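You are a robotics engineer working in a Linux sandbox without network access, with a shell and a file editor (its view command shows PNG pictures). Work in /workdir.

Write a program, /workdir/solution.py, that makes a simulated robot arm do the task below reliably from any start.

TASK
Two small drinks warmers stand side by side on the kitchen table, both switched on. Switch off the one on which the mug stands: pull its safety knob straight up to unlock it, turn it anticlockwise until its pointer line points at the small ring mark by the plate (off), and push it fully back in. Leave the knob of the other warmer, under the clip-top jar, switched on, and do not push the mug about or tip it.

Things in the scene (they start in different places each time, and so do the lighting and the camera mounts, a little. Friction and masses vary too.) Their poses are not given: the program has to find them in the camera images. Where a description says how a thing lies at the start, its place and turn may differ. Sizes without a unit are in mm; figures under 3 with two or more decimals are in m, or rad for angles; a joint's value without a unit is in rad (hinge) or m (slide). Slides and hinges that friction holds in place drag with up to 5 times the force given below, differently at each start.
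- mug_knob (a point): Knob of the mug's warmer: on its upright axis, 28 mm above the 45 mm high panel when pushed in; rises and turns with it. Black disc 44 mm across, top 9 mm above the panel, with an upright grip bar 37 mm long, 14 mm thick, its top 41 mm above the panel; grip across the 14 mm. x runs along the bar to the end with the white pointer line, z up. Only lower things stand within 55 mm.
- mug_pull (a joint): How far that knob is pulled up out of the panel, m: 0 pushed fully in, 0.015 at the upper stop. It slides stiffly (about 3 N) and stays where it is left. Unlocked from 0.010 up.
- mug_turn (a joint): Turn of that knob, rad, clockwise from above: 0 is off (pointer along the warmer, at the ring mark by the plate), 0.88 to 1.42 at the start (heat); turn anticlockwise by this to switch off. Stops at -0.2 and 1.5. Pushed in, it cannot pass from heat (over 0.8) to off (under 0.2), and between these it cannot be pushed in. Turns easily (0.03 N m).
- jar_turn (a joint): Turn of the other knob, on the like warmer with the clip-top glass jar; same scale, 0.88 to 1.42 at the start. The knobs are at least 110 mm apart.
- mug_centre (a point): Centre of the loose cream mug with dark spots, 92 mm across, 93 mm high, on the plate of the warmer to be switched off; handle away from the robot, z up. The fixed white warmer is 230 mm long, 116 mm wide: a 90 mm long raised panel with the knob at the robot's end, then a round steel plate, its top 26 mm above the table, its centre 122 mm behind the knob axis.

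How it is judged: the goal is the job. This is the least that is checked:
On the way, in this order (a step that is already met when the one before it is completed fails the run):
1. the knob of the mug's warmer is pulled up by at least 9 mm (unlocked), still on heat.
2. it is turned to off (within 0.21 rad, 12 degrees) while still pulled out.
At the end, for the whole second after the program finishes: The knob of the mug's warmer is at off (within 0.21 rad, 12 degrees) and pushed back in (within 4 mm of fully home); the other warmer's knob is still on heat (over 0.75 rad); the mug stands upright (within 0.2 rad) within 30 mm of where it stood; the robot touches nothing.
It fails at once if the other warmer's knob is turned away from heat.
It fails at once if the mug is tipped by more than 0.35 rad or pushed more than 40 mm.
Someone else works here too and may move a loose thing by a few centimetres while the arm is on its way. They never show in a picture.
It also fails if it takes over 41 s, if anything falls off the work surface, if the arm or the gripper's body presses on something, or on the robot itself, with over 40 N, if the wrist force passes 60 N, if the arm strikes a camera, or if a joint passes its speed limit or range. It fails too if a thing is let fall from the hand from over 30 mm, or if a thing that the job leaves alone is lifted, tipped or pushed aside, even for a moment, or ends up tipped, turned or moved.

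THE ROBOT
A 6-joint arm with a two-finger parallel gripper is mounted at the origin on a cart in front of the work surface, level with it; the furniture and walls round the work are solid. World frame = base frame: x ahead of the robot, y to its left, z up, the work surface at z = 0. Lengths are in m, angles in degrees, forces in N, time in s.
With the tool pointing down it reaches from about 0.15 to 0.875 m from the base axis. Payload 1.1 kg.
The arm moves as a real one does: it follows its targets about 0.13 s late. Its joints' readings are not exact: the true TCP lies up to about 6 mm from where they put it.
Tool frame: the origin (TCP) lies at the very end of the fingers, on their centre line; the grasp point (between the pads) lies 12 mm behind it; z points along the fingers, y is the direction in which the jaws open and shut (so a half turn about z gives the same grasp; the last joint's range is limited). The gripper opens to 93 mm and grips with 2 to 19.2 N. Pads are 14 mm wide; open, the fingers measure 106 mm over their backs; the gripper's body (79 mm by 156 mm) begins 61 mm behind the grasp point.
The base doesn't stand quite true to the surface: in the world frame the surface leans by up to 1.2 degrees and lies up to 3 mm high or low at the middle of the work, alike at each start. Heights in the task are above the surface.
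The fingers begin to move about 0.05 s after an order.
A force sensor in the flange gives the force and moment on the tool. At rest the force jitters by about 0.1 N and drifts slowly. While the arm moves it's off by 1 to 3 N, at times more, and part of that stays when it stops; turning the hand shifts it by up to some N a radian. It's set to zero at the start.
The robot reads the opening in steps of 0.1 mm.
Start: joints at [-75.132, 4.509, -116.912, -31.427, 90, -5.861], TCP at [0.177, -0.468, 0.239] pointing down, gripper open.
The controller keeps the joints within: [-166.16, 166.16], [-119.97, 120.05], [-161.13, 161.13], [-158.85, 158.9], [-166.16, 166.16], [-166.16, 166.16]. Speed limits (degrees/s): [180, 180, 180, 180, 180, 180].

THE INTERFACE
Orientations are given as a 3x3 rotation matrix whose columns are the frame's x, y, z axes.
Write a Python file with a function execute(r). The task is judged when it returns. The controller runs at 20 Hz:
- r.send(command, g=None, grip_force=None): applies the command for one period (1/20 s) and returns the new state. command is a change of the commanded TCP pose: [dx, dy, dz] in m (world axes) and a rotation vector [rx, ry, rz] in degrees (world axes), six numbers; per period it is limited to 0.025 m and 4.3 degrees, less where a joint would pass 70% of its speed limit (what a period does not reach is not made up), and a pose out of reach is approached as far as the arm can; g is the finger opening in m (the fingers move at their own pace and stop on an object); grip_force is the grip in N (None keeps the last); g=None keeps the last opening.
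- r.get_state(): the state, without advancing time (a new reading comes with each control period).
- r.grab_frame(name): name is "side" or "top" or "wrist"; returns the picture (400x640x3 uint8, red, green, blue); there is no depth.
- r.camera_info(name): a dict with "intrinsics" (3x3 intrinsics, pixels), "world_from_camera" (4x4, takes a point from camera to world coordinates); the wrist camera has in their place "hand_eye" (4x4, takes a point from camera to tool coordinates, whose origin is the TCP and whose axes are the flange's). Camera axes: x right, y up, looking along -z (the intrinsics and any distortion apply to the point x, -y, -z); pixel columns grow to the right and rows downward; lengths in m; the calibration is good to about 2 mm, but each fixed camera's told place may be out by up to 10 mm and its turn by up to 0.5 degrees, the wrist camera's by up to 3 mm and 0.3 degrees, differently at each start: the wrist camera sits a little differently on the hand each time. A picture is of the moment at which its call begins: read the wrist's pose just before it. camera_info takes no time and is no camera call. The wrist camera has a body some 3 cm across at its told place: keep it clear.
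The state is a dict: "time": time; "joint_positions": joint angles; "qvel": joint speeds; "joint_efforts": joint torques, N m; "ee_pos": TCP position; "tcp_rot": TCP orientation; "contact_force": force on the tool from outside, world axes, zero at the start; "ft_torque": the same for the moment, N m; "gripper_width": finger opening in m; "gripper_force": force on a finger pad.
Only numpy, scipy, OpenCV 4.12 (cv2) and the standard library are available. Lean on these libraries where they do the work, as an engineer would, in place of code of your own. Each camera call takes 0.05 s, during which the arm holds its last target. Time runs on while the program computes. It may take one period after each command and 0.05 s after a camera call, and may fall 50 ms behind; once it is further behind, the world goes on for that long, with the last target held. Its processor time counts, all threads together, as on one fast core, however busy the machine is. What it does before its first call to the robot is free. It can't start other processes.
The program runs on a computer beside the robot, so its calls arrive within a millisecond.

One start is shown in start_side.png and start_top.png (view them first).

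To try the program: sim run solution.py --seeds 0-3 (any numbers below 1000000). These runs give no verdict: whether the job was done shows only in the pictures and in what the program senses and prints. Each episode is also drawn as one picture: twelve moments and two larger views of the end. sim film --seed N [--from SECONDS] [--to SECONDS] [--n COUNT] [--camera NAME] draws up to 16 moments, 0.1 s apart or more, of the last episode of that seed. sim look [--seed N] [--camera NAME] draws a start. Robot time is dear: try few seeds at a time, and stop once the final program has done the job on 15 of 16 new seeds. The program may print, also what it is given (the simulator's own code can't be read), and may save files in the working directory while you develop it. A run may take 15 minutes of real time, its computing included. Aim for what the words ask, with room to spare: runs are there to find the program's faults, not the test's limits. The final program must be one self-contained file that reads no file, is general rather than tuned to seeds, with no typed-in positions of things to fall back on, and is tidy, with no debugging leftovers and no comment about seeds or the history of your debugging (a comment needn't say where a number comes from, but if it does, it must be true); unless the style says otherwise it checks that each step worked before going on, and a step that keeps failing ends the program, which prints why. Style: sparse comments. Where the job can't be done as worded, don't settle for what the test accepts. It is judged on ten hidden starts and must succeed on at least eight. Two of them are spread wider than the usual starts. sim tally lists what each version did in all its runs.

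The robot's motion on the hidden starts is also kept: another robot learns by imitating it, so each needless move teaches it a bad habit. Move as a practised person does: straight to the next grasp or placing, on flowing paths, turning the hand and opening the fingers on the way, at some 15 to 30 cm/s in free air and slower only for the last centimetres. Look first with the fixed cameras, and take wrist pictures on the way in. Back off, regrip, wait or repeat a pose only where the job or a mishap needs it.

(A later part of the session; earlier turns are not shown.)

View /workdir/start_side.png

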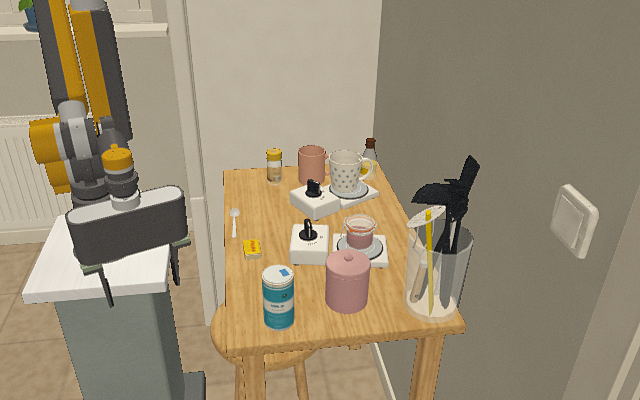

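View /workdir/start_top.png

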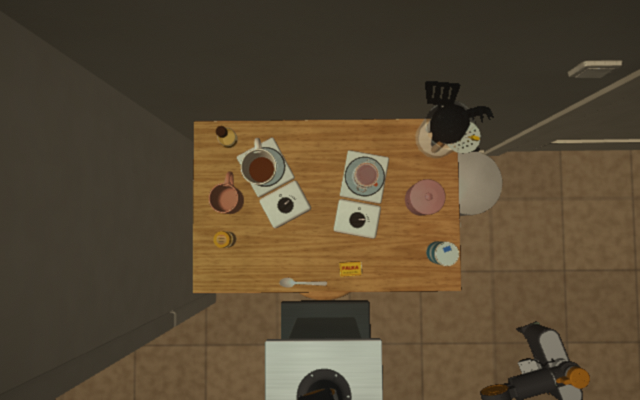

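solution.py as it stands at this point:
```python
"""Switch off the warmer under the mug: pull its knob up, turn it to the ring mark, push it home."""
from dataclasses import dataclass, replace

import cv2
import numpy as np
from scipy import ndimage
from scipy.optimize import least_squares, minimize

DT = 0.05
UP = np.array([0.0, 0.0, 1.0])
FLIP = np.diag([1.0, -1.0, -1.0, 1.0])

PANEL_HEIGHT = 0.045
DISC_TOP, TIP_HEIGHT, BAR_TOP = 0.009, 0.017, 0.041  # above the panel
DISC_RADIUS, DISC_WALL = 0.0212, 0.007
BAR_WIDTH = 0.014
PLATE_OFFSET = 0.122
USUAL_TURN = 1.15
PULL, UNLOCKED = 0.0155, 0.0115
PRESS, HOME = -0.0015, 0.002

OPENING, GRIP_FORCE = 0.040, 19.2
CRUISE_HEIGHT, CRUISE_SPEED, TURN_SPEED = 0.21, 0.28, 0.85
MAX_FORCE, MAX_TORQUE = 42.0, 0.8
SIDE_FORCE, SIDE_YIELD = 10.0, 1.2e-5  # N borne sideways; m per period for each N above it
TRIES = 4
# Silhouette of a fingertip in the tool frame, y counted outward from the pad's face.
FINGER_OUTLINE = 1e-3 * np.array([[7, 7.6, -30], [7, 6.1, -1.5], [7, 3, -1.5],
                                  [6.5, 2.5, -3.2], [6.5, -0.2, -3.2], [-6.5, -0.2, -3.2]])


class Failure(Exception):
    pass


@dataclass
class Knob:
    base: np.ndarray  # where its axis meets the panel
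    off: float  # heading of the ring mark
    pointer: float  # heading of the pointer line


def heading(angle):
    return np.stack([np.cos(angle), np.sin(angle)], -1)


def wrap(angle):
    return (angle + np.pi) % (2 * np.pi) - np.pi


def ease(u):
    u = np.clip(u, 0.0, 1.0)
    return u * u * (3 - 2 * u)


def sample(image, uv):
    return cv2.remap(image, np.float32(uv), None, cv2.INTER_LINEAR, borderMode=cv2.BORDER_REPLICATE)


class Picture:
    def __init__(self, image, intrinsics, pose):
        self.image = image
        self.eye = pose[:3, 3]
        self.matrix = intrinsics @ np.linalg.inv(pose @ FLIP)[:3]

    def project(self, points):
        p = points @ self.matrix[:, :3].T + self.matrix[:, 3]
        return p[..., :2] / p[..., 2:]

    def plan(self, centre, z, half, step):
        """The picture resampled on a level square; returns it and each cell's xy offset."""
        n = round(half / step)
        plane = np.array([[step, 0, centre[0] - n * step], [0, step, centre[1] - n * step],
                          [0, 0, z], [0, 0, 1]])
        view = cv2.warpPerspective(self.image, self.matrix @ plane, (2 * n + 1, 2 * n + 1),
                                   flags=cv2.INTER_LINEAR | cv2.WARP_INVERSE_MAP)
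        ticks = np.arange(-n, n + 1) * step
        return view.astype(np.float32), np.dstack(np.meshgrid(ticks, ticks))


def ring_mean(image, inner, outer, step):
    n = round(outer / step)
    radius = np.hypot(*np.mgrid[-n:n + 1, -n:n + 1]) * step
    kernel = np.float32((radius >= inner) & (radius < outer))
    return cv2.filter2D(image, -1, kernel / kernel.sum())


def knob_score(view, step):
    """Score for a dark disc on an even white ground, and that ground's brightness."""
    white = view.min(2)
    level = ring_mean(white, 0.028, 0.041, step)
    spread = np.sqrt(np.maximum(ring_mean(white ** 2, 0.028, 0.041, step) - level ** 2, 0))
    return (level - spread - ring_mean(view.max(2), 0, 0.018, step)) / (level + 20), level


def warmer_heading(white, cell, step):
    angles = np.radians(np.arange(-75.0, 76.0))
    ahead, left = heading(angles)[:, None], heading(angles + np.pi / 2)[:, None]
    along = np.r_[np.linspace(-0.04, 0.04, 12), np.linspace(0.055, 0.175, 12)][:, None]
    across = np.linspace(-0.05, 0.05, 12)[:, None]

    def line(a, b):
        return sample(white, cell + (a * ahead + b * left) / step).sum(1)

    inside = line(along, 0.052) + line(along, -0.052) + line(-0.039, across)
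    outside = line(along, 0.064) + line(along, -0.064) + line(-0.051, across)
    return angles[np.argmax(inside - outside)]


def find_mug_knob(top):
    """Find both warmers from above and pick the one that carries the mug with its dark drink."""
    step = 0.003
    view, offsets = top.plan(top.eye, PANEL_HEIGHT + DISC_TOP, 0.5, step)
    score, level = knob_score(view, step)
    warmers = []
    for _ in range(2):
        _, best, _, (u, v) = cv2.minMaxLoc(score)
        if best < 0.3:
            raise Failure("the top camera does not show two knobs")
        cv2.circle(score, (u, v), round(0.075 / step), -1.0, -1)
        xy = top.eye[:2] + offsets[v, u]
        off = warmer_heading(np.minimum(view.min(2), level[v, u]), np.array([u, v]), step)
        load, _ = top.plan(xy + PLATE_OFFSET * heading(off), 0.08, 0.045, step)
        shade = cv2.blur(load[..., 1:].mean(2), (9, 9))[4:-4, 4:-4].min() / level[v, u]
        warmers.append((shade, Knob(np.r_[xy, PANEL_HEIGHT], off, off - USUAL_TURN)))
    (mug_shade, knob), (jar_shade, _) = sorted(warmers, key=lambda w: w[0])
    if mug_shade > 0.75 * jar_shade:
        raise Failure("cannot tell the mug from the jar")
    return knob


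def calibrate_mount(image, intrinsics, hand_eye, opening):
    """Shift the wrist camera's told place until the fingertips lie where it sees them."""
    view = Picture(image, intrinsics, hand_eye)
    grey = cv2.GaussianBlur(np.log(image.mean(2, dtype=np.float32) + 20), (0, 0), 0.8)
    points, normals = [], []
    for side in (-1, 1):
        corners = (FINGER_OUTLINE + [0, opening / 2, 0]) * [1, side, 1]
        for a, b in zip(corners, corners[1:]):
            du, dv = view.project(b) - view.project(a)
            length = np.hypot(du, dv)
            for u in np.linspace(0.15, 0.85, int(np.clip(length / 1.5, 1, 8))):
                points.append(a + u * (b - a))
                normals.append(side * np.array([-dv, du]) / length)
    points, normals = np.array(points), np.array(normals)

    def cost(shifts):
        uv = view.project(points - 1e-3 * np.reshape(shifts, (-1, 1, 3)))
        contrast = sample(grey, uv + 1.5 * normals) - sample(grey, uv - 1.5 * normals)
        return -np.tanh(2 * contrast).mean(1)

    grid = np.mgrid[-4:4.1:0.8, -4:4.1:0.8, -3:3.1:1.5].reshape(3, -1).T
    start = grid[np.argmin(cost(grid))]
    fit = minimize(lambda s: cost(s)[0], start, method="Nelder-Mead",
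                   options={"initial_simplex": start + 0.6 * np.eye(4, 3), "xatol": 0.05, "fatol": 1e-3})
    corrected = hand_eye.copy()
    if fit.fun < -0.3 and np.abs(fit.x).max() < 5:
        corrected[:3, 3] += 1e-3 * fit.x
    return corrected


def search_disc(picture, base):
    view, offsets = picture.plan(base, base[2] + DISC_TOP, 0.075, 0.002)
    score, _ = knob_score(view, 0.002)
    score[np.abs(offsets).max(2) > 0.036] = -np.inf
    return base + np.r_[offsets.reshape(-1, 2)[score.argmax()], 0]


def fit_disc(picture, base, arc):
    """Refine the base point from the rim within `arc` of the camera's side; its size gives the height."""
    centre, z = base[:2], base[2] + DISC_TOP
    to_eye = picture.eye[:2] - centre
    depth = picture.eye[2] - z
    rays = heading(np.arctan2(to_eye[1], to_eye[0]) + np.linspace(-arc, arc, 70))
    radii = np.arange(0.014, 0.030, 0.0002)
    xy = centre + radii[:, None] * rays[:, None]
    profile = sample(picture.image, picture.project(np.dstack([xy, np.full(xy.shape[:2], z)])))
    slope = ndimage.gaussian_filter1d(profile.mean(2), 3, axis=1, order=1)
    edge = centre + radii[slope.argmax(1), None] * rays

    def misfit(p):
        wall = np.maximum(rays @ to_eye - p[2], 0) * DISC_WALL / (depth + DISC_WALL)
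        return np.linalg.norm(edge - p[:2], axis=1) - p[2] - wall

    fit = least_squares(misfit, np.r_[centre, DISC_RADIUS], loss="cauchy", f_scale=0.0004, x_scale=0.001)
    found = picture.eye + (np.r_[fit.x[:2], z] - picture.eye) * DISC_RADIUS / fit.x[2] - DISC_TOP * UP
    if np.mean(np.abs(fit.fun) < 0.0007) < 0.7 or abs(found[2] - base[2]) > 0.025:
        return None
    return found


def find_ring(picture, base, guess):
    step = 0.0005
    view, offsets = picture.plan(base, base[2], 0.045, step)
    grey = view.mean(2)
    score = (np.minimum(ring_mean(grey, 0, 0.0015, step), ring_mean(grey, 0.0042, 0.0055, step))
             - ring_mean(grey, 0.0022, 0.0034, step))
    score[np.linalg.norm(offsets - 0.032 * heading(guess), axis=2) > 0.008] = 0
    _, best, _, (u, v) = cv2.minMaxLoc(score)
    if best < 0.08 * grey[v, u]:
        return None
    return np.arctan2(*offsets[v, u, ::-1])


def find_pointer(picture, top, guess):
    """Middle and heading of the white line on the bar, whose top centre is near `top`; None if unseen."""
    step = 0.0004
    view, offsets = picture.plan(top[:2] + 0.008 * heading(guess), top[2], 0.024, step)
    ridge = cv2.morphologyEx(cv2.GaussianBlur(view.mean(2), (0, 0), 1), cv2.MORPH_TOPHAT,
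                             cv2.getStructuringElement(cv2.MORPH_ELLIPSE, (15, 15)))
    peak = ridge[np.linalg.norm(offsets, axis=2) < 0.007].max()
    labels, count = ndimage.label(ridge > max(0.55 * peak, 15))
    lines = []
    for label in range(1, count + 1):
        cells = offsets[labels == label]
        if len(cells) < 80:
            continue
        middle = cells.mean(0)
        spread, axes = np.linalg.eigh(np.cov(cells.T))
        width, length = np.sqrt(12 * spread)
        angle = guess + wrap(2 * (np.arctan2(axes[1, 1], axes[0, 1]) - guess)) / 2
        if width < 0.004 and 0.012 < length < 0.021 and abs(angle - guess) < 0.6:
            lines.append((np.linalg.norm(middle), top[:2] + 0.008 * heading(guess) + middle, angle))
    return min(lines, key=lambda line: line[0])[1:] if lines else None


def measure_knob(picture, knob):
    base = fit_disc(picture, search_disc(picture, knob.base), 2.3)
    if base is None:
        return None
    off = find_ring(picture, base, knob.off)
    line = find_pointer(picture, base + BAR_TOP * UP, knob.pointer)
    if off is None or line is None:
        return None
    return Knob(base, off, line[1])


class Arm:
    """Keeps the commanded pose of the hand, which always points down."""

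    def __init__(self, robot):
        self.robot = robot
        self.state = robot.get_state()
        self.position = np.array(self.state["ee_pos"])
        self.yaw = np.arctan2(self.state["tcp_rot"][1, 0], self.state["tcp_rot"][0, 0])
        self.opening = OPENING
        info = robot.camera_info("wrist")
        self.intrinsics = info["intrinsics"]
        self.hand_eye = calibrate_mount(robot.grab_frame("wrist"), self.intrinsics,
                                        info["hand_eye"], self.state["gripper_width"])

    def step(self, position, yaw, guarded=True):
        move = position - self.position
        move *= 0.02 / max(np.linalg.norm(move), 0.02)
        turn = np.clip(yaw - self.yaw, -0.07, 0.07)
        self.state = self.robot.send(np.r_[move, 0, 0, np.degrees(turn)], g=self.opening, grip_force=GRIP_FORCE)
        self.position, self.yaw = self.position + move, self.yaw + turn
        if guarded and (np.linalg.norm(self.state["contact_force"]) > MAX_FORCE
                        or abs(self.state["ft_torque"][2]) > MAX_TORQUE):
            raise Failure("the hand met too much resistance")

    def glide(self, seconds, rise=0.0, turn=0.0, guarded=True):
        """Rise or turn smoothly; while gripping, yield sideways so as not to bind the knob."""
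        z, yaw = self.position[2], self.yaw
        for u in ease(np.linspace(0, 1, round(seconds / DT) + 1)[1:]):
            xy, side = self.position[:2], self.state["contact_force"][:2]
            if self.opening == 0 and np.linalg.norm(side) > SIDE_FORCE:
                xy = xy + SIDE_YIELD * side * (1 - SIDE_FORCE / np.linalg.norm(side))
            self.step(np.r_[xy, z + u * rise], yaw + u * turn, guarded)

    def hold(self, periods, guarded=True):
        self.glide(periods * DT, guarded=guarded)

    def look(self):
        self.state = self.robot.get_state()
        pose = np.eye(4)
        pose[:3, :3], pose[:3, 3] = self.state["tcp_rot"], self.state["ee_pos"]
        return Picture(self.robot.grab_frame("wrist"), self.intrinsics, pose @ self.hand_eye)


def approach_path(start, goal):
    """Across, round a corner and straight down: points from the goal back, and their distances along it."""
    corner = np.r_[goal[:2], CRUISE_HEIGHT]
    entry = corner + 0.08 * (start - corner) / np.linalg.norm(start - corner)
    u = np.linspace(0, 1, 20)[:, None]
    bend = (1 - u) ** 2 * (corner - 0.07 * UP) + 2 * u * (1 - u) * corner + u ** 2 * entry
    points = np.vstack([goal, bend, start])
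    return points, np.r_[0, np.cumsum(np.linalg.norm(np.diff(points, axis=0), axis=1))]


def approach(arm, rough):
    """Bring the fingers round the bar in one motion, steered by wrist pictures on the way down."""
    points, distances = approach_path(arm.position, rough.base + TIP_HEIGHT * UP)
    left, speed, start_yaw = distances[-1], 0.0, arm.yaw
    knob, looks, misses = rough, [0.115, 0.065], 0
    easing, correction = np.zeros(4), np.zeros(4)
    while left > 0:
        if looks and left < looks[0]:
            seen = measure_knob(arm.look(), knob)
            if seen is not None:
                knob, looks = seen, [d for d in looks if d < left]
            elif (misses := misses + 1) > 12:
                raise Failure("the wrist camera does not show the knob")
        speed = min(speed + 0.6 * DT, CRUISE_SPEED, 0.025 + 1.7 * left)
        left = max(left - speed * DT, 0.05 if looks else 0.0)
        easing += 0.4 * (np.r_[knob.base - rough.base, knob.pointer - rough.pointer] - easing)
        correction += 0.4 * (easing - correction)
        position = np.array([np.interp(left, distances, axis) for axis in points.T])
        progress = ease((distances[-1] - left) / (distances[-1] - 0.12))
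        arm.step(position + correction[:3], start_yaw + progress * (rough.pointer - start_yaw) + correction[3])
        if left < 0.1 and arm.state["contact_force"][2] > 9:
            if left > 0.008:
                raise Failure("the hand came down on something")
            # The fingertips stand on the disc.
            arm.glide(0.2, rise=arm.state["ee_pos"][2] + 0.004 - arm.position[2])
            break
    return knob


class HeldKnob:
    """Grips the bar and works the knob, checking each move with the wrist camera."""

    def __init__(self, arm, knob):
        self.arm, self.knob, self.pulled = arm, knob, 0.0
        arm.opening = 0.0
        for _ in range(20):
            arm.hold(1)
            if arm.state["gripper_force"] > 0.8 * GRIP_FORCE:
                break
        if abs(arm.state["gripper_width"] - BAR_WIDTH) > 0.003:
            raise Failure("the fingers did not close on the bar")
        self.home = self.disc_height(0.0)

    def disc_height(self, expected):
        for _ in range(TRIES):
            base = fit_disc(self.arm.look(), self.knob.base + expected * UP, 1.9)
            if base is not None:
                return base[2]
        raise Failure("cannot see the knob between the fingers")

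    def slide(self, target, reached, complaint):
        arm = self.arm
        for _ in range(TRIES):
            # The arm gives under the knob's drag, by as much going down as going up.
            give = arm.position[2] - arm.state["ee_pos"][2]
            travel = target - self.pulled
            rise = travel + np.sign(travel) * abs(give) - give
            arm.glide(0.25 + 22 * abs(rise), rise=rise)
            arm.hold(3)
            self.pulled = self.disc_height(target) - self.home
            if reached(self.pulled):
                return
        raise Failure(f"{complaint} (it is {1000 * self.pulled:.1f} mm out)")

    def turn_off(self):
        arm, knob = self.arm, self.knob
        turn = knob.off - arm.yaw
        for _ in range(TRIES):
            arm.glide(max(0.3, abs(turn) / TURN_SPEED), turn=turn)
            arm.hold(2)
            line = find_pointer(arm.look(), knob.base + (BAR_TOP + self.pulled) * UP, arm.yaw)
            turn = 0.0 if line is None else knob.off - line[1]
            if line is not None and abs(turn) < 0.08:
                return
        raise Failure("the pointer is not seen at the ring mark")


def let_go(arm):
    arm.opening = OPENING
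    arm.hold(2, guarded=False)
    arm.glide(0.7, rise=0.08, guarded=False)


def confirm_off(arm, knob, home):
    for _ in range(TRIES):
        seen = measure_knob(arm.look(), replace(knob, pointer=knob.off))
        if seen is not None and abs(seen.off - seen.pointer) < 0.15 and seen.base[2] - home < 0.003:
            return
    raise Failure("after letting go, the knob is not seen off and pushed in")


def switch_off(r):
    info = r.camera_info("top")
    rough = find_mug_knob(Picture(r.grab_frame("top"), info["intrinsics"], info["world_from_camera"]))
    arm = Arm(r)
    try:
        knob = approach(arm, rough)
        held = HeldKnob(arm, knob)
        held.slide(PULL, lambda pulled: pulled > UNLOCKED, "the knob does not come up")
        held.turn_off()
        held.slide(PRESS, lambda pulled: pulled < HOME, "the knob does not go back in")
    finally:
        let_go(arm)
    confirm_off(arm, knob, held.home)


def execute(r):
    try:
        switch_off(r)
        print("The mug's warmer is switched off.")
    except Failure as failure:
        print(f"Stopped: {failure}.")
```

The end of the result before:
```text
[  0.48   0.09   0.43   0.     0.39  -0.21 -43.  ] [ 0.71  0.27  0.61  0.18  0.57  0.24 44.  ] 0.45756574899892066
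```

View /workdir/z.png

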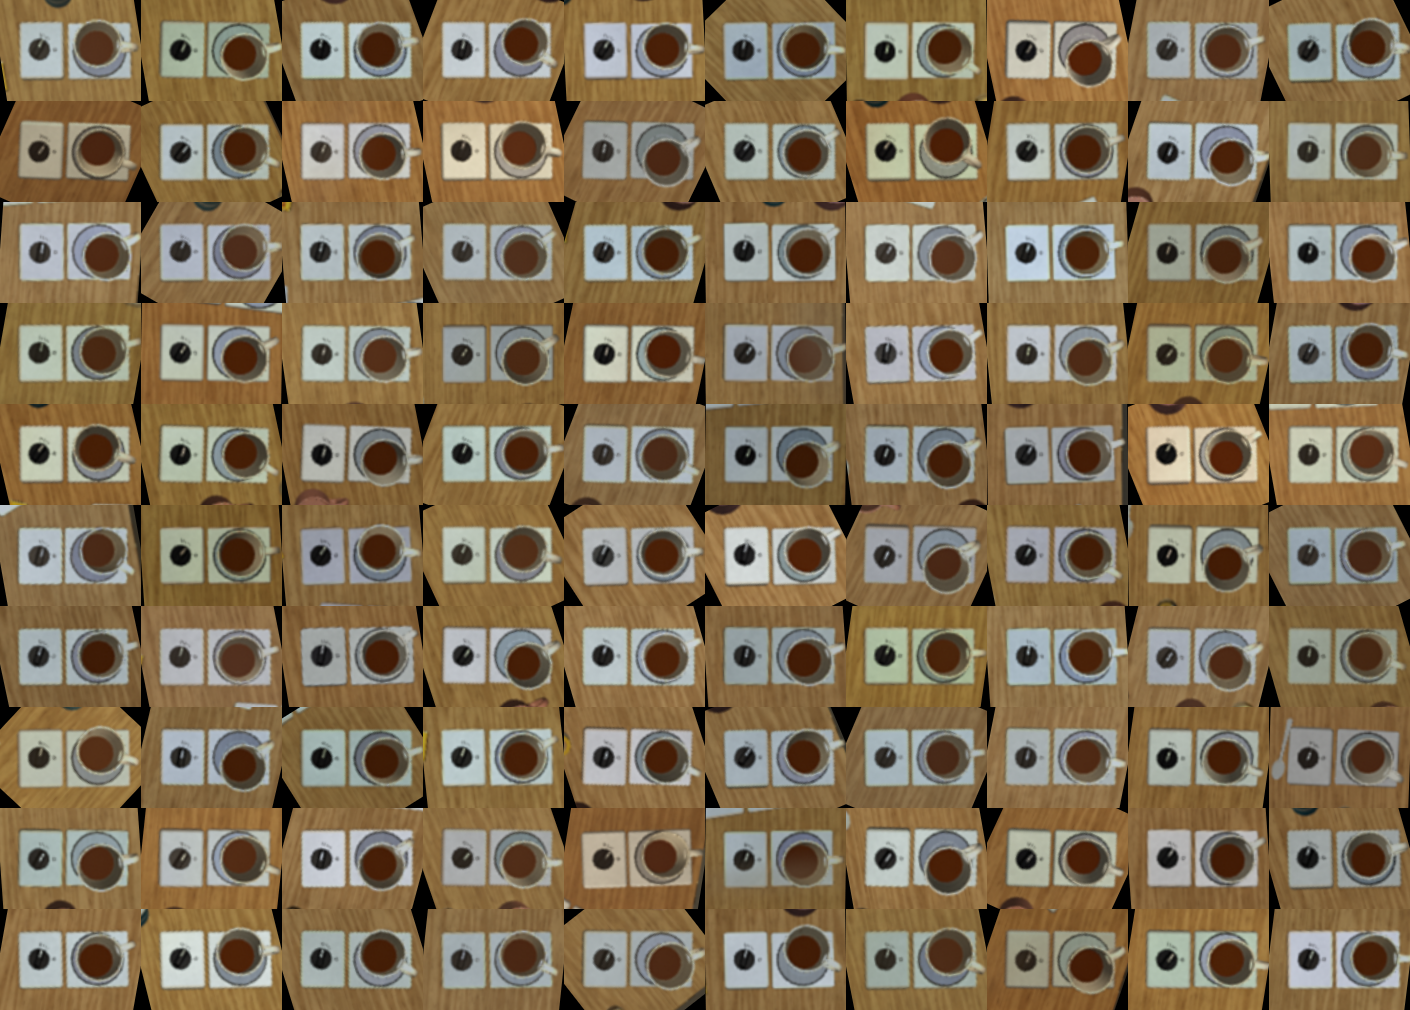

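```bash
cd /workdir; sim run dev.py --seeds 505,570,535,579,510
```

```text
seed 505: ran (9.25 s)
  peaks (forces smoothed over 0.04 s; joint_speed as a share of its limit): {'wrist_N': 22.04, 'joint_speed': 0.4}
  printed:
    top [503.3 -99.3  45. ] 45.0
    look 2.15 [ 490.9 -112.8  191.8] (array([ 501.1, -111.3,   51.1]), array([ 42.4, -34.7]))
    look 2.45 [ 503.  -103.6  147.3] (array([ 500.6, -111.2,   50.2]), array([ 42.4, -34.9]))
     disc 3.65 51.7 hand 67.7 [-1.   1.7  1.2] 0.013932
     disc 4.45 65.3 hand 81.7 [ 10.6   0.3 -13.7] 0.013932
     disc 7.05 52.0 hand 67.5 [-13.8   4.6  18.5] 0.013932
    look 7.90 [ 500.5 -111.5  137.9] (array([ 501.4, -111.3,   51.2]), array([42.4, 42.4]))
    The mug's warmer is switched off.
seed 570: ran (8.9 s)
  peaks (forces smoothed over 0.04 s; joint_speed as a share of its limit): {'wrist_N': 17.73, 'joint_speed': 0.43}
  printed:
    top [ 416.3 -165.    45. ] -41.0
    look 1.75 [ 403.5 -183.4  197. ] (array([ 428.7, -160.3,   51.7]), array([ -42.4, -119.9]))
    look 2.05 [ 422.4 -163.6  151.5] (array([ 428.6, -160. ,   51.7]), array([ -41.8, -120.1]))
     disc 3.30 52.6 hand 69.1 [-7.4  5.8 10.3] 0.013932
     disc 4.10 67.5 hand 84.1 [ 4.3  1.1 -6.8] 0.013932
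     disc 6.70 53.4 hand 69.1 [-8.4  5.3 14.2] 0.013932
    look 7.55 [ 429.  -160.4  140.4] (array([ 428.8, -160.2,   51.9]), array([-42.4, -42. ]))
    The mug's warmer is switched off.
seed 535: ran (9.35 s)
  peaks (forces smoothed over 0.04 s; joint_speed as a share of its limit): {'wrist_N': 14.08, 'joint_speed': 0.4}
  printed:
    top [554.5  64.4  45. ] 1.0
    look 2.70 [541.2  46.4 195.5] (array([553.7,  77.3,  37.8]), array([  1.8, -54.5]))
    look 3.00 [554.4  70.3 145.2] (array([553.4,  73.5,  46.1]), array([  1.8, -53.7]))
     disc 4.20 49.4 hand 63.5 [-4.9  0.4  6.3] 0.013932
     disc 5.00 63.6 hand 78.1 [ 5.7  1.8 -5.8] 0.013932
     disc 7.15 50.2 hand 63.5 [-7.7 -0.7  9.3] 0.013932
    look 8.00 [554.2  73.2 135.3] (array([553.7,  72.5,  49.5]), array([0.9, 0.8]))
    The mug's warmer is switched off.
seed 579: ran (9.8 s)
  peaks (forces smoothed over 0.04 s; joint_speed as a share of its limit): {'wrist_N': 25.66, 'joint_speed': 0.41}
  printed:
    top [397.8 190.4  45. ] -1.0
    look 2.85 [390.6 169.  194.8] (array([388.5, 190.4,  44.5]), array([  1.8, -69.7]))
    look 3.15 [393.9 190.1 147.3] (array([388.5, 189.8,  45.3]), array([  1.8, -69.4]))
     disc 4.35 48.1 hand 62.9 [ 3.4  1.6 -1.8] 0.013932
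     disc 5.15 63.0 hand 77.9 [ 10.    5.2 -13.4] 0.013932
     disc 7.60 49.0 hand 62.6 [ -9.9 -13.1  20.2] 0.013932
    look 8.45 [388.9 189.9 134. ] (array([388.9, 188.4,  46.9]), array([1.8, 1.5]))
    The mug's warmer is switched off.
seed 510: ran (9.5 s)
  peaks (forces smoothed over 0.04 s; joint_speed as a share of its limit): {'wrist_N': 19.55, 'joint_speed': 0.4}
  printed:
    top [484.8 137.5  45. ] -25.0
    look 2.80 [474.7 118.5 194.4] (array([503.2, 133.1,  41.5]), array([-23.3, -82.1]))
    look 3.10 [492. 136. 145.] (array([502.3, 130.4,  45. ]), array([-22.5, -80.8]))
     disc 4.30 49.0 hand 62.4 [-4.6 -1.8  6.3] 0.013932
     disc 5.10 63.3 hand 76.9 [ 7.4  0.8 -8.6] 0.013932
     disc 7.30 49.6 hand 62.3 [-15.2   0.9  14.4] 0.013932
    look 8.15 [502.8 130.3 133.5] (array([502.8, 129.3,  49.7]), array([-23.2, -22.7]))
    The mug's warmer is switched off.
seed 505 drawn, picture: /workdir/pics/film_18_505.png
seed 510 drawn, picture: /workdir/pics/film_18_510.png
seed 535 drawn, picture: /workdir/pics/film_18_535.png
seed 570 drawn, picture: /workdir/pics/film_18_570.png
seed 579 drawn, picture: /workdir/pics/film_18_579.png
5 run
```

```bash
cd /workdir; cat > t5.py <<'E'
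import pickle,glob,cv2,numpy as np
rows=[]
for f in sorted(glob.glob('d/run_*.pkl'))[-5:]:
    log,fr,pics=pickle.load(open(f,'rb')); r=[]
    for im,M,eye,b,o,p in pics:
        q=M@np.r_[b,1];u,v=(q[:2]/q[2]).astype(int); r.append(cv2.resize(im[v-70:v+70,u-70:u+70,::-1],(280,280),interpolation=cv2.INTER_CUBIC))
    rows.append(np.vstack(r))
cv2.imwrite('z.png',np.hstack(rows))
E
python3 t5.py
```

View /workdir/z.png

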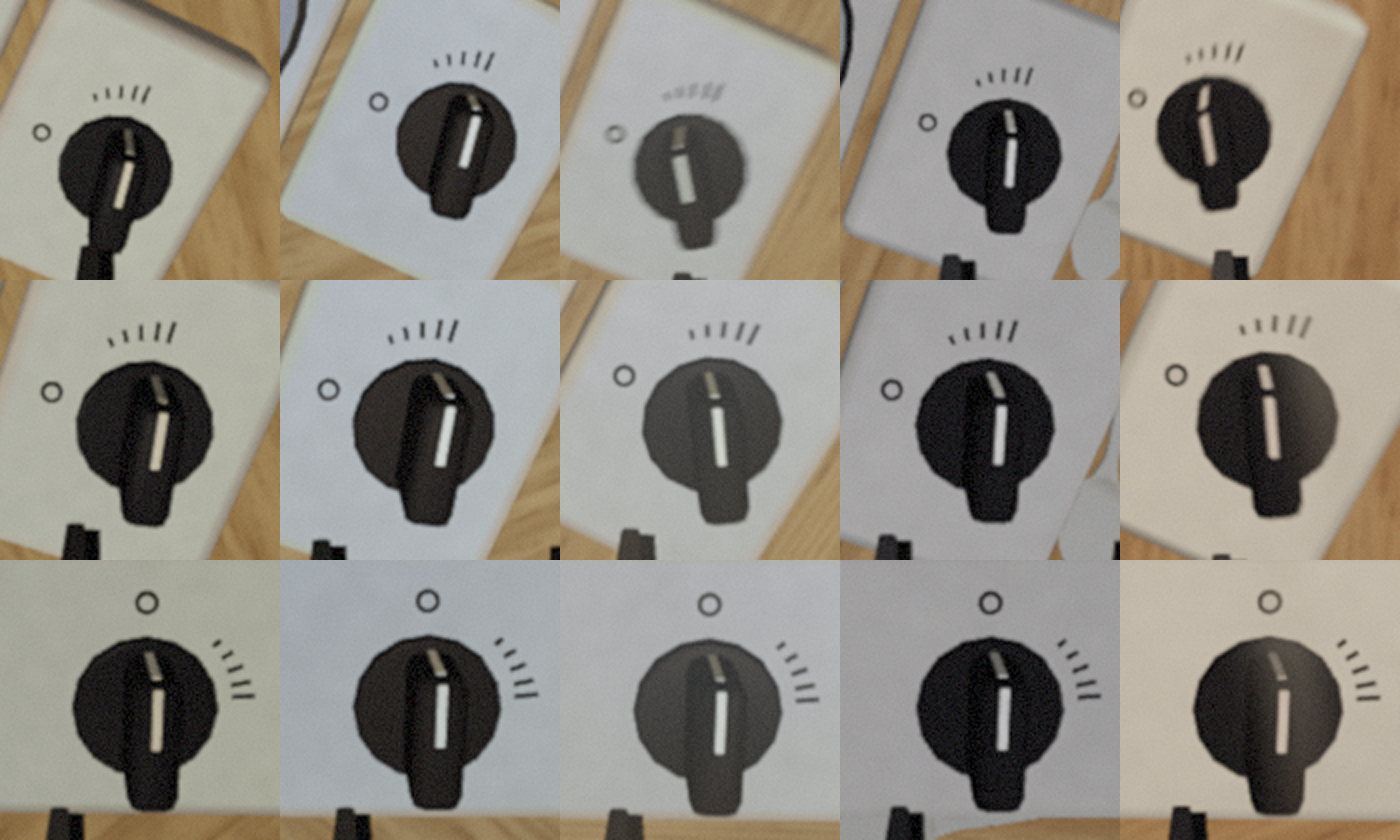

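```bash
cd /workdir; python3 - <<'E'
s=open('solution.py').read()
s=s.replace("rough, [0.115, 0.065], 0","rough, [0.115, 0.04], 0")
s=s.replace("if looks and left < looks[0]:","if looks and 0.02 < left < looks[0]:")
s=s.replace("elif (misses := misses + 1) > 12:","elif knob is rough and (misses := misses + 1) > 12:")
s=s.replace("        left = max(left - speed * DT, 0.05 if looks else 0.0)","        # Stay above the bar until the wrist camera has seen it.\n        left = max(left - speed * DT, 0.055 if knob is rough else 0.0)")
open('solution.py','w').write(s)
E
sim run dev.py --seeds 535,510
```

```text
seed 535: ran (9.35 s)
  peaks (forces smoothed over 0.04 s; joint_speed as a share of its limit): {'wrist_N': 17.76, 'joint_speed': 0.4}
  printed:
    top [554.5  64.4  45. ] 1.0
    look 2.70 [541.2  46.4 195.5] (array([553.7,  77.3,  37.8]), array([  1.8, -54.5]))
    look 3.25 [554.   76.7 106.2] (array([554.1,  72.3,  48.9]), array([  1.9, -54.2]))
     disc 4.20 49.5 hand 66.2 [-3.7  0.5  4.6] 0.013932
     disc 5.00 63.6 hand 80.8 [ 5.7  1.9 -5.8] 0.013932
     disc 7.15 49.8 hand 66.0 [-8.3  5.5 14. ] 0.013932
    look 8.00 [554.4  71.9 137.4] (array([553.6,  72.6,  49.4]), array([0.9, 1.3]))
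    The mug's warmer is switched off.
seed 510: ran (9.5 s)
  peaks (forces smoothed over 0.04 s; joint_speed as a share of its limit): {'wrist_N': 17.75, 'joint_speed': 0.4}
  printed:
    top [484.8 137.5  45. ] -25.0
    look 2.80 [474.7 118.5 194.4] (array([503.2, 133.1,  41.5]), array([-23.3, -82.1]))
    look 3.35 [501.2 135.1 108.9] (array([502.1, 129.8,  46.5]), array([-22.5, -81. ]))
     disc 4.30 48.6 hand 63.9 [ 0.6 -1.   0.6] 0.013932
     disc 5.10 63.0 hand 78.7 [ 8.3  1.  -8.6] 0.013932
     disc 7.30 48.9 hand 63.8 [-11.9   2.8  15.1] 0.013932
    look 8.15 [502.1 129.6 134.5] (array([502.7, 129.3,  49.2]), array([-22.8, -22.8]))
    The mug's warmer is switched off.
seed 510 drawn, picture: /workdir/pics/film_20_510.png
seed 535 drawn, picture: /workdir/pics/film_20_535.png
2 run
```

```bash
cd /workdir; sim run solution.py --seeds 1000-1007
```

```text
seed 1000: ran (9.15 s)
  peaks (forces smoothed over 0.04 s; joint_speed as a share of its limit): {'wrist_N': 19.41, 'joint_speed': 0.4}
  printed:
    The mug's warmer is switched off.
seed 1001: ran (9.6 s)
  peaks (forces smoothed over 0.04 s; joint_speed as a share of its limit): {'wrist_N': 19.61, 'joint_speed': 0.4}
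  printed:
    The mug's warmer is switched off.
seed 1002: ran (8.55 s)
  peaks (forces smoothed over 0.04 s; joint_speed as a share of its limit): {'wrist_N': 13.21, 'joint_speed': 0.4}
  printed:
    The mug's warmer is switched off.
seed 1003: ran (10.1 s)
  peaks (forces smoothed over 0.04 s; joint_speed as a share of its limit): {'wrist_N': 13.36, 'joint_speed': 0.41}
  printed:
    The mug's warmer is switched off.
seed 1004: ran (9.95 s)
  peaks (forces smoothed over 0.04 s; joint_speed as a share of its limit): {'wrist_N': 19.64, 'joint_speed': 0.41}
  printed:
    The mug's warmer is switched off.
seed 1005: ran (9.25 s)
  peaks (forces smoothed over 0.04 s; joint_speed as a share of its limit): {'wrist_N': 18.88, 'joint_speed': 0.4}
  printed:
    The mug's warmer is switched off.
seed 1006: ran (8.9 s)
  peaks (forces smoothed over 0.04 s; joint_speed as a share of its limit): {'wrist_N': 26.47, 'joint_speed': 0.41}
  printed:
    The mug's warmer is switched off.
seed 1007: ran (9.15 s)
  peaks (forces smoothed over 0.04 s; joint_speed as a share of its limit): {'wrist_N': 25.42, 'joint_speed': 0.4}
  printed:
    The mug's warmer is switched off.
seed 1000 drawn, picture: /workdir/pics/film_28_1000.png
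seed 1001 drawn, picture: /workdir/pics/film_28_1001.png
seed 1002 drawn, picture: /workdir/pics/film_28_1002.png
seed 1003 drawn, picture: /workdir/pics/film_28_1003.png
seed 1004 drawn, picture: /workdir/pics/film_28_1004.png
seed 1005 drawn, picture: /workdir/pics/film_28_1005.png
seed 1006 drawn, picture: /workdir/pics/film_28_1006.png
seed 1007 drawn, picture: /workdir/pics/film_28_1007.png
8 run
```

```bash
cd /workdir; sim run solution.py --seeds 1008-1015 | grep -v -e drawn -e printed; sim tally; python3 -c "
import cv2,numpy as np,glob
ims=[cv2.resize(cv2.imread(glob.glob(f'pics/film_*_{s}.png')[0])[675:],None,fx=.55,fy=.55,interpolation=cv2.INTER_AREA) for s in range(1000,1016)]
for k in range(2): cv2.imwrite(f'm{k}.png',np.vstack([np.hstack(ims[k*8+i:k*8+i+2]) for i in range(0,8,2)]))"
```

View /workdir/m0.png

View /workdir/m1.png

```bash
cd /workdir; sed -n '1,32p;200,400p' solution.py
```

```text
seed 1008: ran (9.0 s)
  peaks (forces smoothed over 0.04 s; joint_speed as a share of its limit): {'wrist_N': 15.43, 'joint_speed': 0.41}
    The mug's warmer is switched off.
seed 1009: ran (9.7 s)
  peaks (forces smoothed over 0.04 s; joint_speed as a share of its limit): {'wrist_N': 19.67, 'joint_speed': 0.4}
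    The mug's warmer is switched off.
seed 1010: ran (9.05 s)
  peaks (forces smoothed over 0.04 s; joint_speed as a share of its limit): {'wrist_N': 20.52, 'joint_speed': 0.4}
    The mug's warmer is switched off.
seed 1011: ran (9.35 s)
  peaks (forces smoothed over 0.04 s; joint_speed as a share of its limit): {'wrist_N': 20.83, 'joint_speed': 0.4}
    The mug's warmer is switched off.
seed 1012: ran (9.35 s)
  peaks (forces smoothed over 0.04 s; joint_speed as a share of its limit): {'wrist_N': 23.31, 'joint_speed': 0.41}
    The mug's warmer is switched off.
seed 1013: ran (9.75 s)
  peaks (forces smoothed over 0.04 s; joint_speed as a share of its limit): {'wrist_N': 15.78, 'joint_speed': 0.4}
    The mug's warmer is switched off.
seed 1014: ran (9.0 s)
  peaks (forces smoothed over 0.04 s; joint_speed as a share of its limit): {'wrist_N': 13.27, 'joint_speed': 0.4}
    The mug's warmer is switched off.
seed 1015: ran (9.0 s)
  peaks (forces smoothed over 0.04 s; joint_speed as a share of its limit): {'wrist_N': 20.23, 'joint_speed': 0.4}
    The mug's warmer is switched off.
8 run
version 1, probe.py: 1 runs, on seeds 0; peak wrist force 0 N, highest fall 0 mm, largest shift of a thing to be left alone 1 mm
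version 2, probe2.py: 2 runs, on seeds 0-1; peak wrist force 1 N, highest fall 0 mm, largest shift of a thing to be left alone 0 mm
version 3, probe3.py: 2 runs, on seeds 0-1; peak wrist force 35 N, highest fall 0 mm, largest shift of a thing to be left alone 0 mm
version 4, dev.py: 4 runs, on seeds 0,2,6,20; peak wrist force 20 N, highest fall 0 mm, largest shift of a thing to be left alone 0 mm
version 5, dev.py: 11 runs, on seeds 6,11,20-21,505,510,535,570,579; peak wrist force 33 N, highest fall 0 mm, largest shift of a thing to be left alone 0 mm
version 6, solution.py as it stands: 16 runs, on seeds 1000-1015; peak wrist force 26 N, highest fall 0 mm, largest shift of a thing to be left alone 0 mm
```

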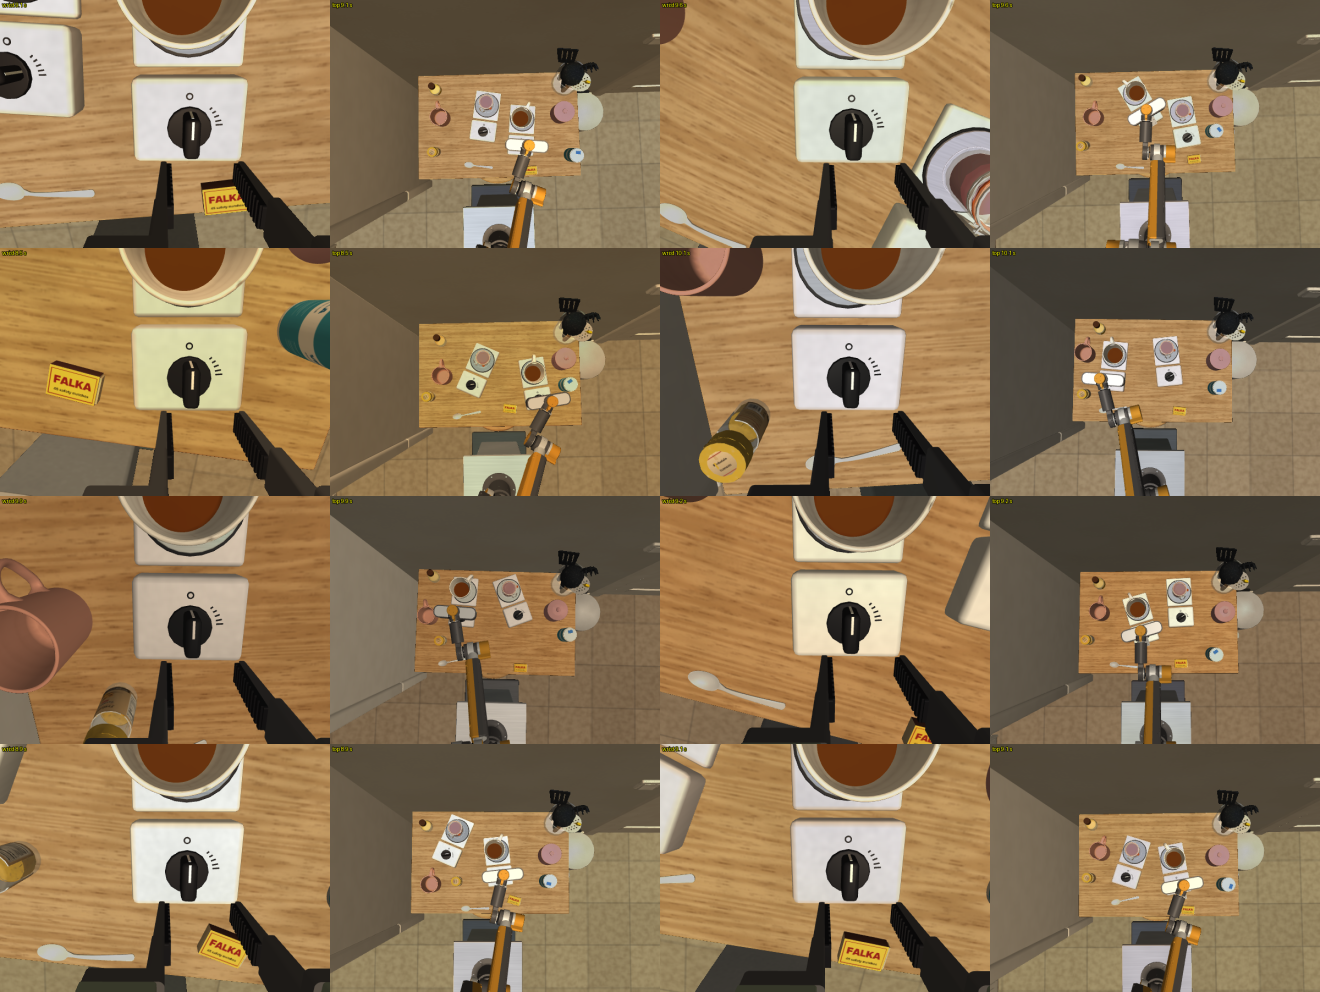

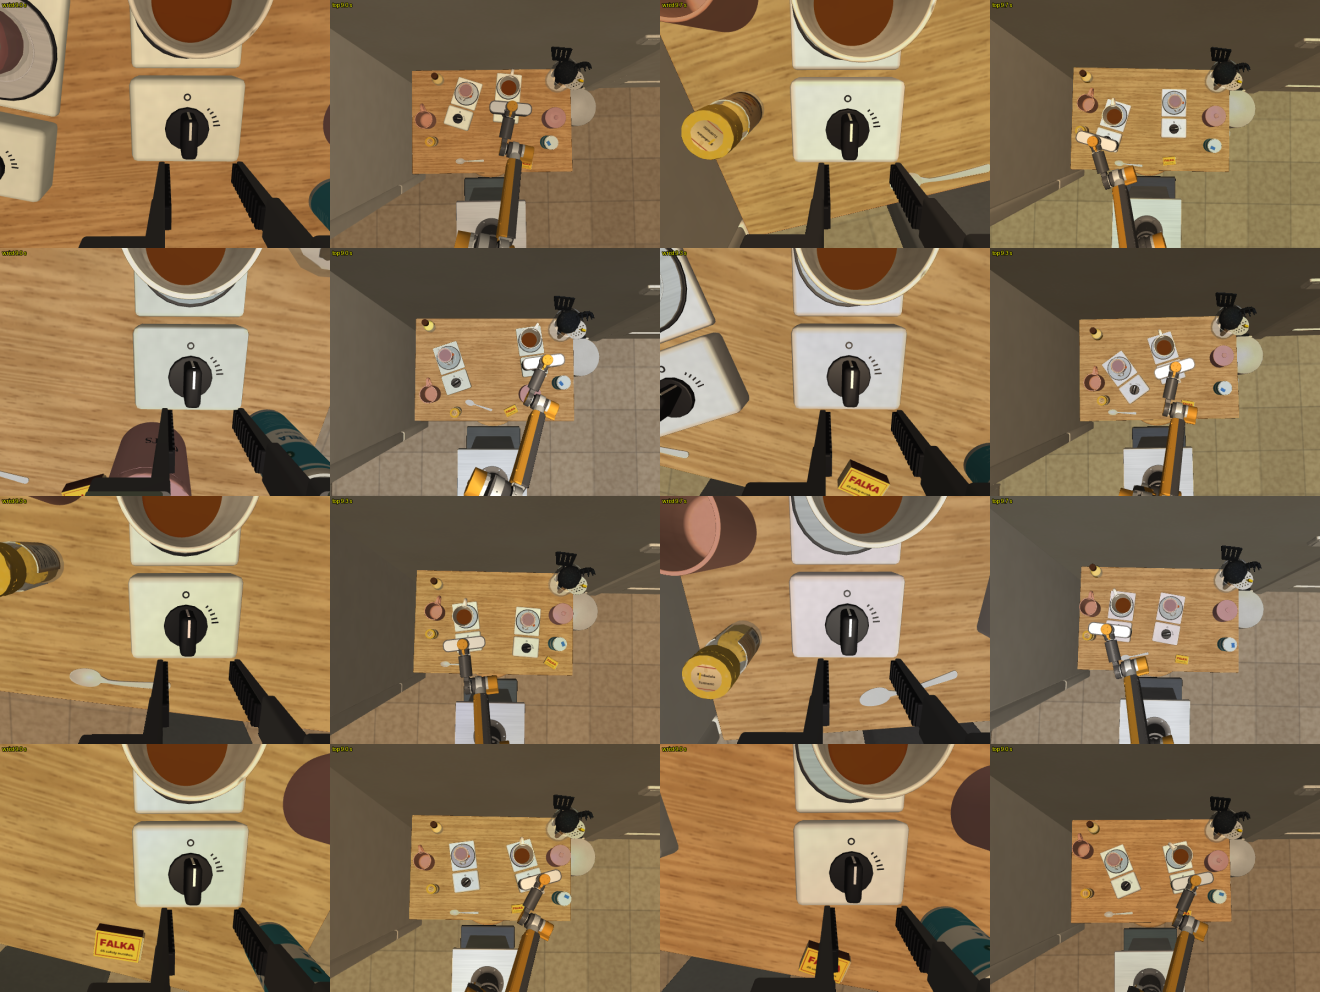

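```text
"""Switch off the warmer under the mug: pull its knob up, turn it to the ring mark, push it home."""
from dataclasses import dataclass, replace

import cv2
import numpy as np
from scipy import ndimage
from scipy.optimize import least_squares, minimize

DT = 0.05
UP = np.array([0.0, 0.0, 1.0])
FLIP = np.diag([1.0, -1.0, -1.0, 1.0])

PANEL_HEIGHT = 0.045
DISC_TOP, TIP_HEIGHT, BAR_TOP = 0.009, 0.017, 0.041  # above the panel
DISC_RADIUS, DISC_WALL = 0.0212, 0.007
BAR_WIDTH = 0.014
PLATE_OFFSET = 0.122
USUAL_TURN = 1.15
PULL, UNLOCKED = 0.0155, 0.0115
PRESS, HOME = -0.0015, 0.002

OPENING, GRIP_FORCE = 0.040, 19.2
CRUISE_HEIGHT, CRUISE_SPEED, TURN_SPEED = 0.21, 0.28, 0.85
MAX_FORCE, MAX_TORQUE = 42.0, 0.8
SIDE_FORCE, SIDE_YIELD = 10.0, 1.2e-5  # N borne sideways; m per period for each N above it
TRIES = 4
# Silhouette of a fingertip in the tool frame, y counted outward from the pad's face.
FINGER_OUTLINE = 1e-3 * np.array([[7, 7.6, -30], [7, 6.1, -1.5], [7, 3, -1.5],
                                  [6.5, 2.5, -3.2], [6.5, -0.2, -3.2], [-6.5, -0.2, -3.2]])


class Failure(Exception):
    if best < 0.08 * grey[v, u]:
        return None
    return np.arctan2(*offsets[v, u, ::-1])


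def find_pointer(picture, top, guess):
    """Middle and heading of the white line on the bar, whose top centre is near `top`; None if unseen."""
    step = 0.0004
    view, offsets = picture.plan(top[:2] + 0.008 * heading(guess), top[2], 0.024, step)
    ridge = cv2.morphologyEx(cv2.GaussianBlur(view.mean(2), (0, 0), 1), cv2.MORPH_TOPHAT,
                             cv2.getStructuringElement(cv2.MORPH_ELLIPSE, (15, 15)))
    peak = ridge[np.linalg.norm(offsets, axis=2) < 0.007].max()
    labels, count = ndimage.label(ridge > max(0.55 * peak, 15))
    lines = []
    for label in range(1, count + 1):
        cells = offsets[labels == label]
        if len(cells) < 80:
            continue
        middle = cells.mean(0)
        spread, axes = np.linalg.eigh(np.cov(cells.T))
        width, length = np.sqrt(12 * spread)
        angle = guess + wrap(2 * (np.arctan2(axes[1, 1], axes[0, 1]) - guess)) / 2
        if width < 0.004 and 0.012 < length < 0.021 and abs(angle - guess) < 0.6:
            lines.append((np.linalg.norm(middle), top[:2] + 0.008 * heading(guess) + middle, angle))
    return min(lines, key=lambda line: line[0])[1:] if lines else None


def measure_knob(picture, knob):
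    base = fit_disc(picture, search_disc(picture, knob.base), 2.3)
    if base is None:
        return None
    off = find_ring(picture, base, knob.off)
    line = find_pointer(picture, base + BAR_TOP * UP, knob.pointer)
    if off is None or line is None:
        return None
    return Knob(base, off, line[1])


class Arm:
    """Keeps the commanded pose of the hand, which always points down."""

    def __init__(self, robot):
        self.robot = robot
        self.state = robot.get_state()
        self.position = np.array(self.state["ee_pos"])
        self.yaw = np.arctan2(self.state["tcp_rot"][1, 0], self.state["tcp_rot"][0, 0])
        self.opening = OPENING
        info = robot.camera_info("wrist")
        self.intrinsics = info["intrinsics"]
        self.hand_eye = calibrate_mount(robot.grab_frame("wrist"), self.intrinsics,
                                        info["hand_eye"], self.state["gripper_width"])

    def step(self, position, yaw, guarded=True):
        move = position - self.position
        move *= 0.02 / max(np.linalg.norm(move), 0.02)
        turn = np.clip(yaw - self.yaw, -0.07, 0.07)
        self.state = self.robot.send(np.r_[move, 0, 0, np.degrees(turn)], g=self.opening, grip_force=GRIP_FORCE)
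        self.position, self.yaw = self.position + move, self.yaw + turn
        if guarded and (np.linalg.norm(self.state["contact_force"]) > MAX_FORCE
                        or abs(self.state["ft_torque"][2]) > MAX_TORQUE):
            raise Failure("the hand met too much resistance")

    def glide(self, seconds, rise=0.0, turn=0.0, guarded=True):
        """Rise or turn smoothly; while gripping, yield sideways so as not to bind the knob."""
        z, yaw = self.position[2], self.yaw
        for u in ease(np.linspace(0, 1, round(seconds / DT) + 1)[1:]):
            xy, side = self.position[:2], self.state["contact_force"][:2]
            if self.opening == 0 and np.linalg.norm(side) > SIDE_FORCE:
                xy = xy + SIDE_YIELD * side * (1 - SIDE_FORCE / np.linalg.norm(side))
            self.step(np.r_[xy, z + u * rise], yaw + u * turn, guarded)

    def hold(self, periods, guarded=True):
        self.glide(periods * DT, guarded=guarded)

    def look(self):
        self.state = self.robot.get_state()
        pose = np.eye(4)
        pose[:3, :3], pose[:3, 3] = self.state["tcp_rot"], self.state["ee_pos"]
        return Picture(self.robot.grab_frame("wrist"), self.intrinsics, pose @ self.hand_eye)


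def approach_path(start, goal):
    """Across, round a corner and straight down: points from the goal back, and their distances along it."""
    corner = np.r_[goal[:2], CRUISE_HEIGHT]
    entry = corner + 0.08 * (start - corner) / np.linalg.norm(start - corner)
    u = np.linspace(0, 1, 20)[:, None]
    bend = (1 - u) ** 2 * (corner - 0.07 * UP) + 2 * u * (1 - u) * corner + u ** 2 * entry
    points = np.vstack([goal, bend, start])
    return points, np.r_[0, np.cumsum(np.linalg.norm(np.diff(points, axis=0), axis=1))]


def approach(arm, rough):
    """Bring the fingers round the bar in one motion, steered by wrist pictures on the way down."""
    points, distances = approach_path(arm.position, rough.base + TIP_HEIGHT * UP)
    left, speed, start_yaw = distances[-1], 0.0, arm.yaw
    knob, looks, misses = rough, [0.115, 0.04], 0
    easing, correction = np.zeros(4), np.zeros(4)
    while left > 0:
        if looks and 0.02 < left < looks[0]:
            seen = measure_knob(arm.look(), knob)
            if seen is not None:
                knob, looks = seen, [d for d in looks if d < left]
            elif knob is rough and (misses := misses + 1) > 12:
                raise Failure("the wrist camera does not show the knob")
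        speed = min(speed + 0.6 * DT, CRUISE_SPEED, 0.025 + 1.7 * left)
        # Stay above the bar until the wrist camera has seen it.
        left = max(left - speed * DT, 0.055 if knob is rough else 0.0)
        easing += 0.4 * (np.r_[knob.base - rough.base, knob.pointer - rough.pointer] - easing)
        correction += 0.4 * (easing - correction)
        position = np.array([np.interp(left, distances, axis) for axis in points.T])
        progress = ease((distances[-1] - left) / (distances[-1] - 0.12))
        arm.step(position + correction[:3], start_yaw + progress * (rough.pointer - start_yaw) + correction[3])
        if left < 0.1 and arm.state["contact_force"][2] > 9:
            if left > 0.008:
                raise Failure("the hand came down on something")
            # The fingertips stand on the disc.
            arm.glide(0.2, rise=arm.state["ee_pos"][2] + 0.004 - arm.position[2])
            break
    return knob


class HeldKnob:
    """Grips the bar and works the knob, checking each move with the wrist camera."""

    def __init__(self, arm, knob):
        self.arm, self.knob, self.pulled = arm, knob, 0.0
        arm.opening = 0.0
        for _ in range(20):
            arm.hold(1)
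            if arm.state["gripper_force"] > 0.8 * GRIP_FORCE:
                break
        if abs(arm.state["gripper_width"] - BAR_WIDTH) > 0.003:
            raise Failure("the fingers did not close on the bar")
        self.home = self.disc_height(0.0)

    def disc_height(self, expected):
        for _ in range(TRIES):
            base = fit_disc(self.arm.look(), self.knob.base + expected * UP, 1.9)
            if base is not None:
                return base[2]
        raise Failure("cannot see the knob between the fingers")

    def slide(self, target, reached, complaint):
        arm = self.arm
        for _ in range(TRIES):
            # The arm gives under the knob's drag, by as much going down as going up.
            give = arm.position[2] - arm.state["ee_pos"][2]
            travel = target - self.pulled
            rise = travel + np.sign(travel) * abs(give) - give
            arm.glide(0.25 + 22 * abs(rise), rise=rise)
            arm.hold(3)
            self.pulled = self.disc_height(target) - self.home
            if reached(self.pulled):
                return
        raise Failure(f"{complaint} (it is {1000 * self.pulled:.1f} mm out)")

    def turn_off(self):
        arm, knob = self.arm, self.knob
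        turn = knob.off - arm.yaw
        for _ in range(TRIES):
            arm.glide(max(0.3, abs(turn) / TURN_SPEED), turn=turn)
            arm.hold(2)
            line = find_pointer(arm.look(), knob.base + (BAR_TOP + self.pulled) * UP, arm.yaw)
            turn = 0.0 if line is None else knob.off - line[1]
            if line is not None and abs(turn) < 0.08:
                return
        raise Failure("the pointer is not seen at the ring mark")


def let_go(arm):
    arm.opening = OPENING
    arm.hold(2, guarded=False)
    arm.glide(0.7, rise=0.08, guarded=False)


def confirm_off(arm, knob, home):
    for _ in range(TRIES):
        seen = measure_knob(arm.look(), replace(knob, pointer=knob.off))
        if seen is not None and abs(seen.off - seen.pointer) < 0.15 and seen.base[2] - home < 0.003:
            return
    raise Failure("after letting go, the knob is not seen off and pushed in")


def switch_off(r):
    info = r.camera_info("top")
    rough = find_mug_knob(Picture(r.grab_frame("top"), info["intrinsics"], info["world_from_camera"]))
    arm = Arm(r)
    try:
        knob = approach(arm, rough)
        held = HeldKnob(arm, knob)
        held.slide(PULL, lambda pulled: pulled > UNLOCKED, "the knob does not come up")
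        held.turn_off()
        held.slide(PRESS, lambda pulled: pulled < HOME, "the knob does not go back in")
    finally:
        let_go(arm)
    confirm_off(arm, knob, held.home)


def execute(r):
    try:
        switch_off(r)
```

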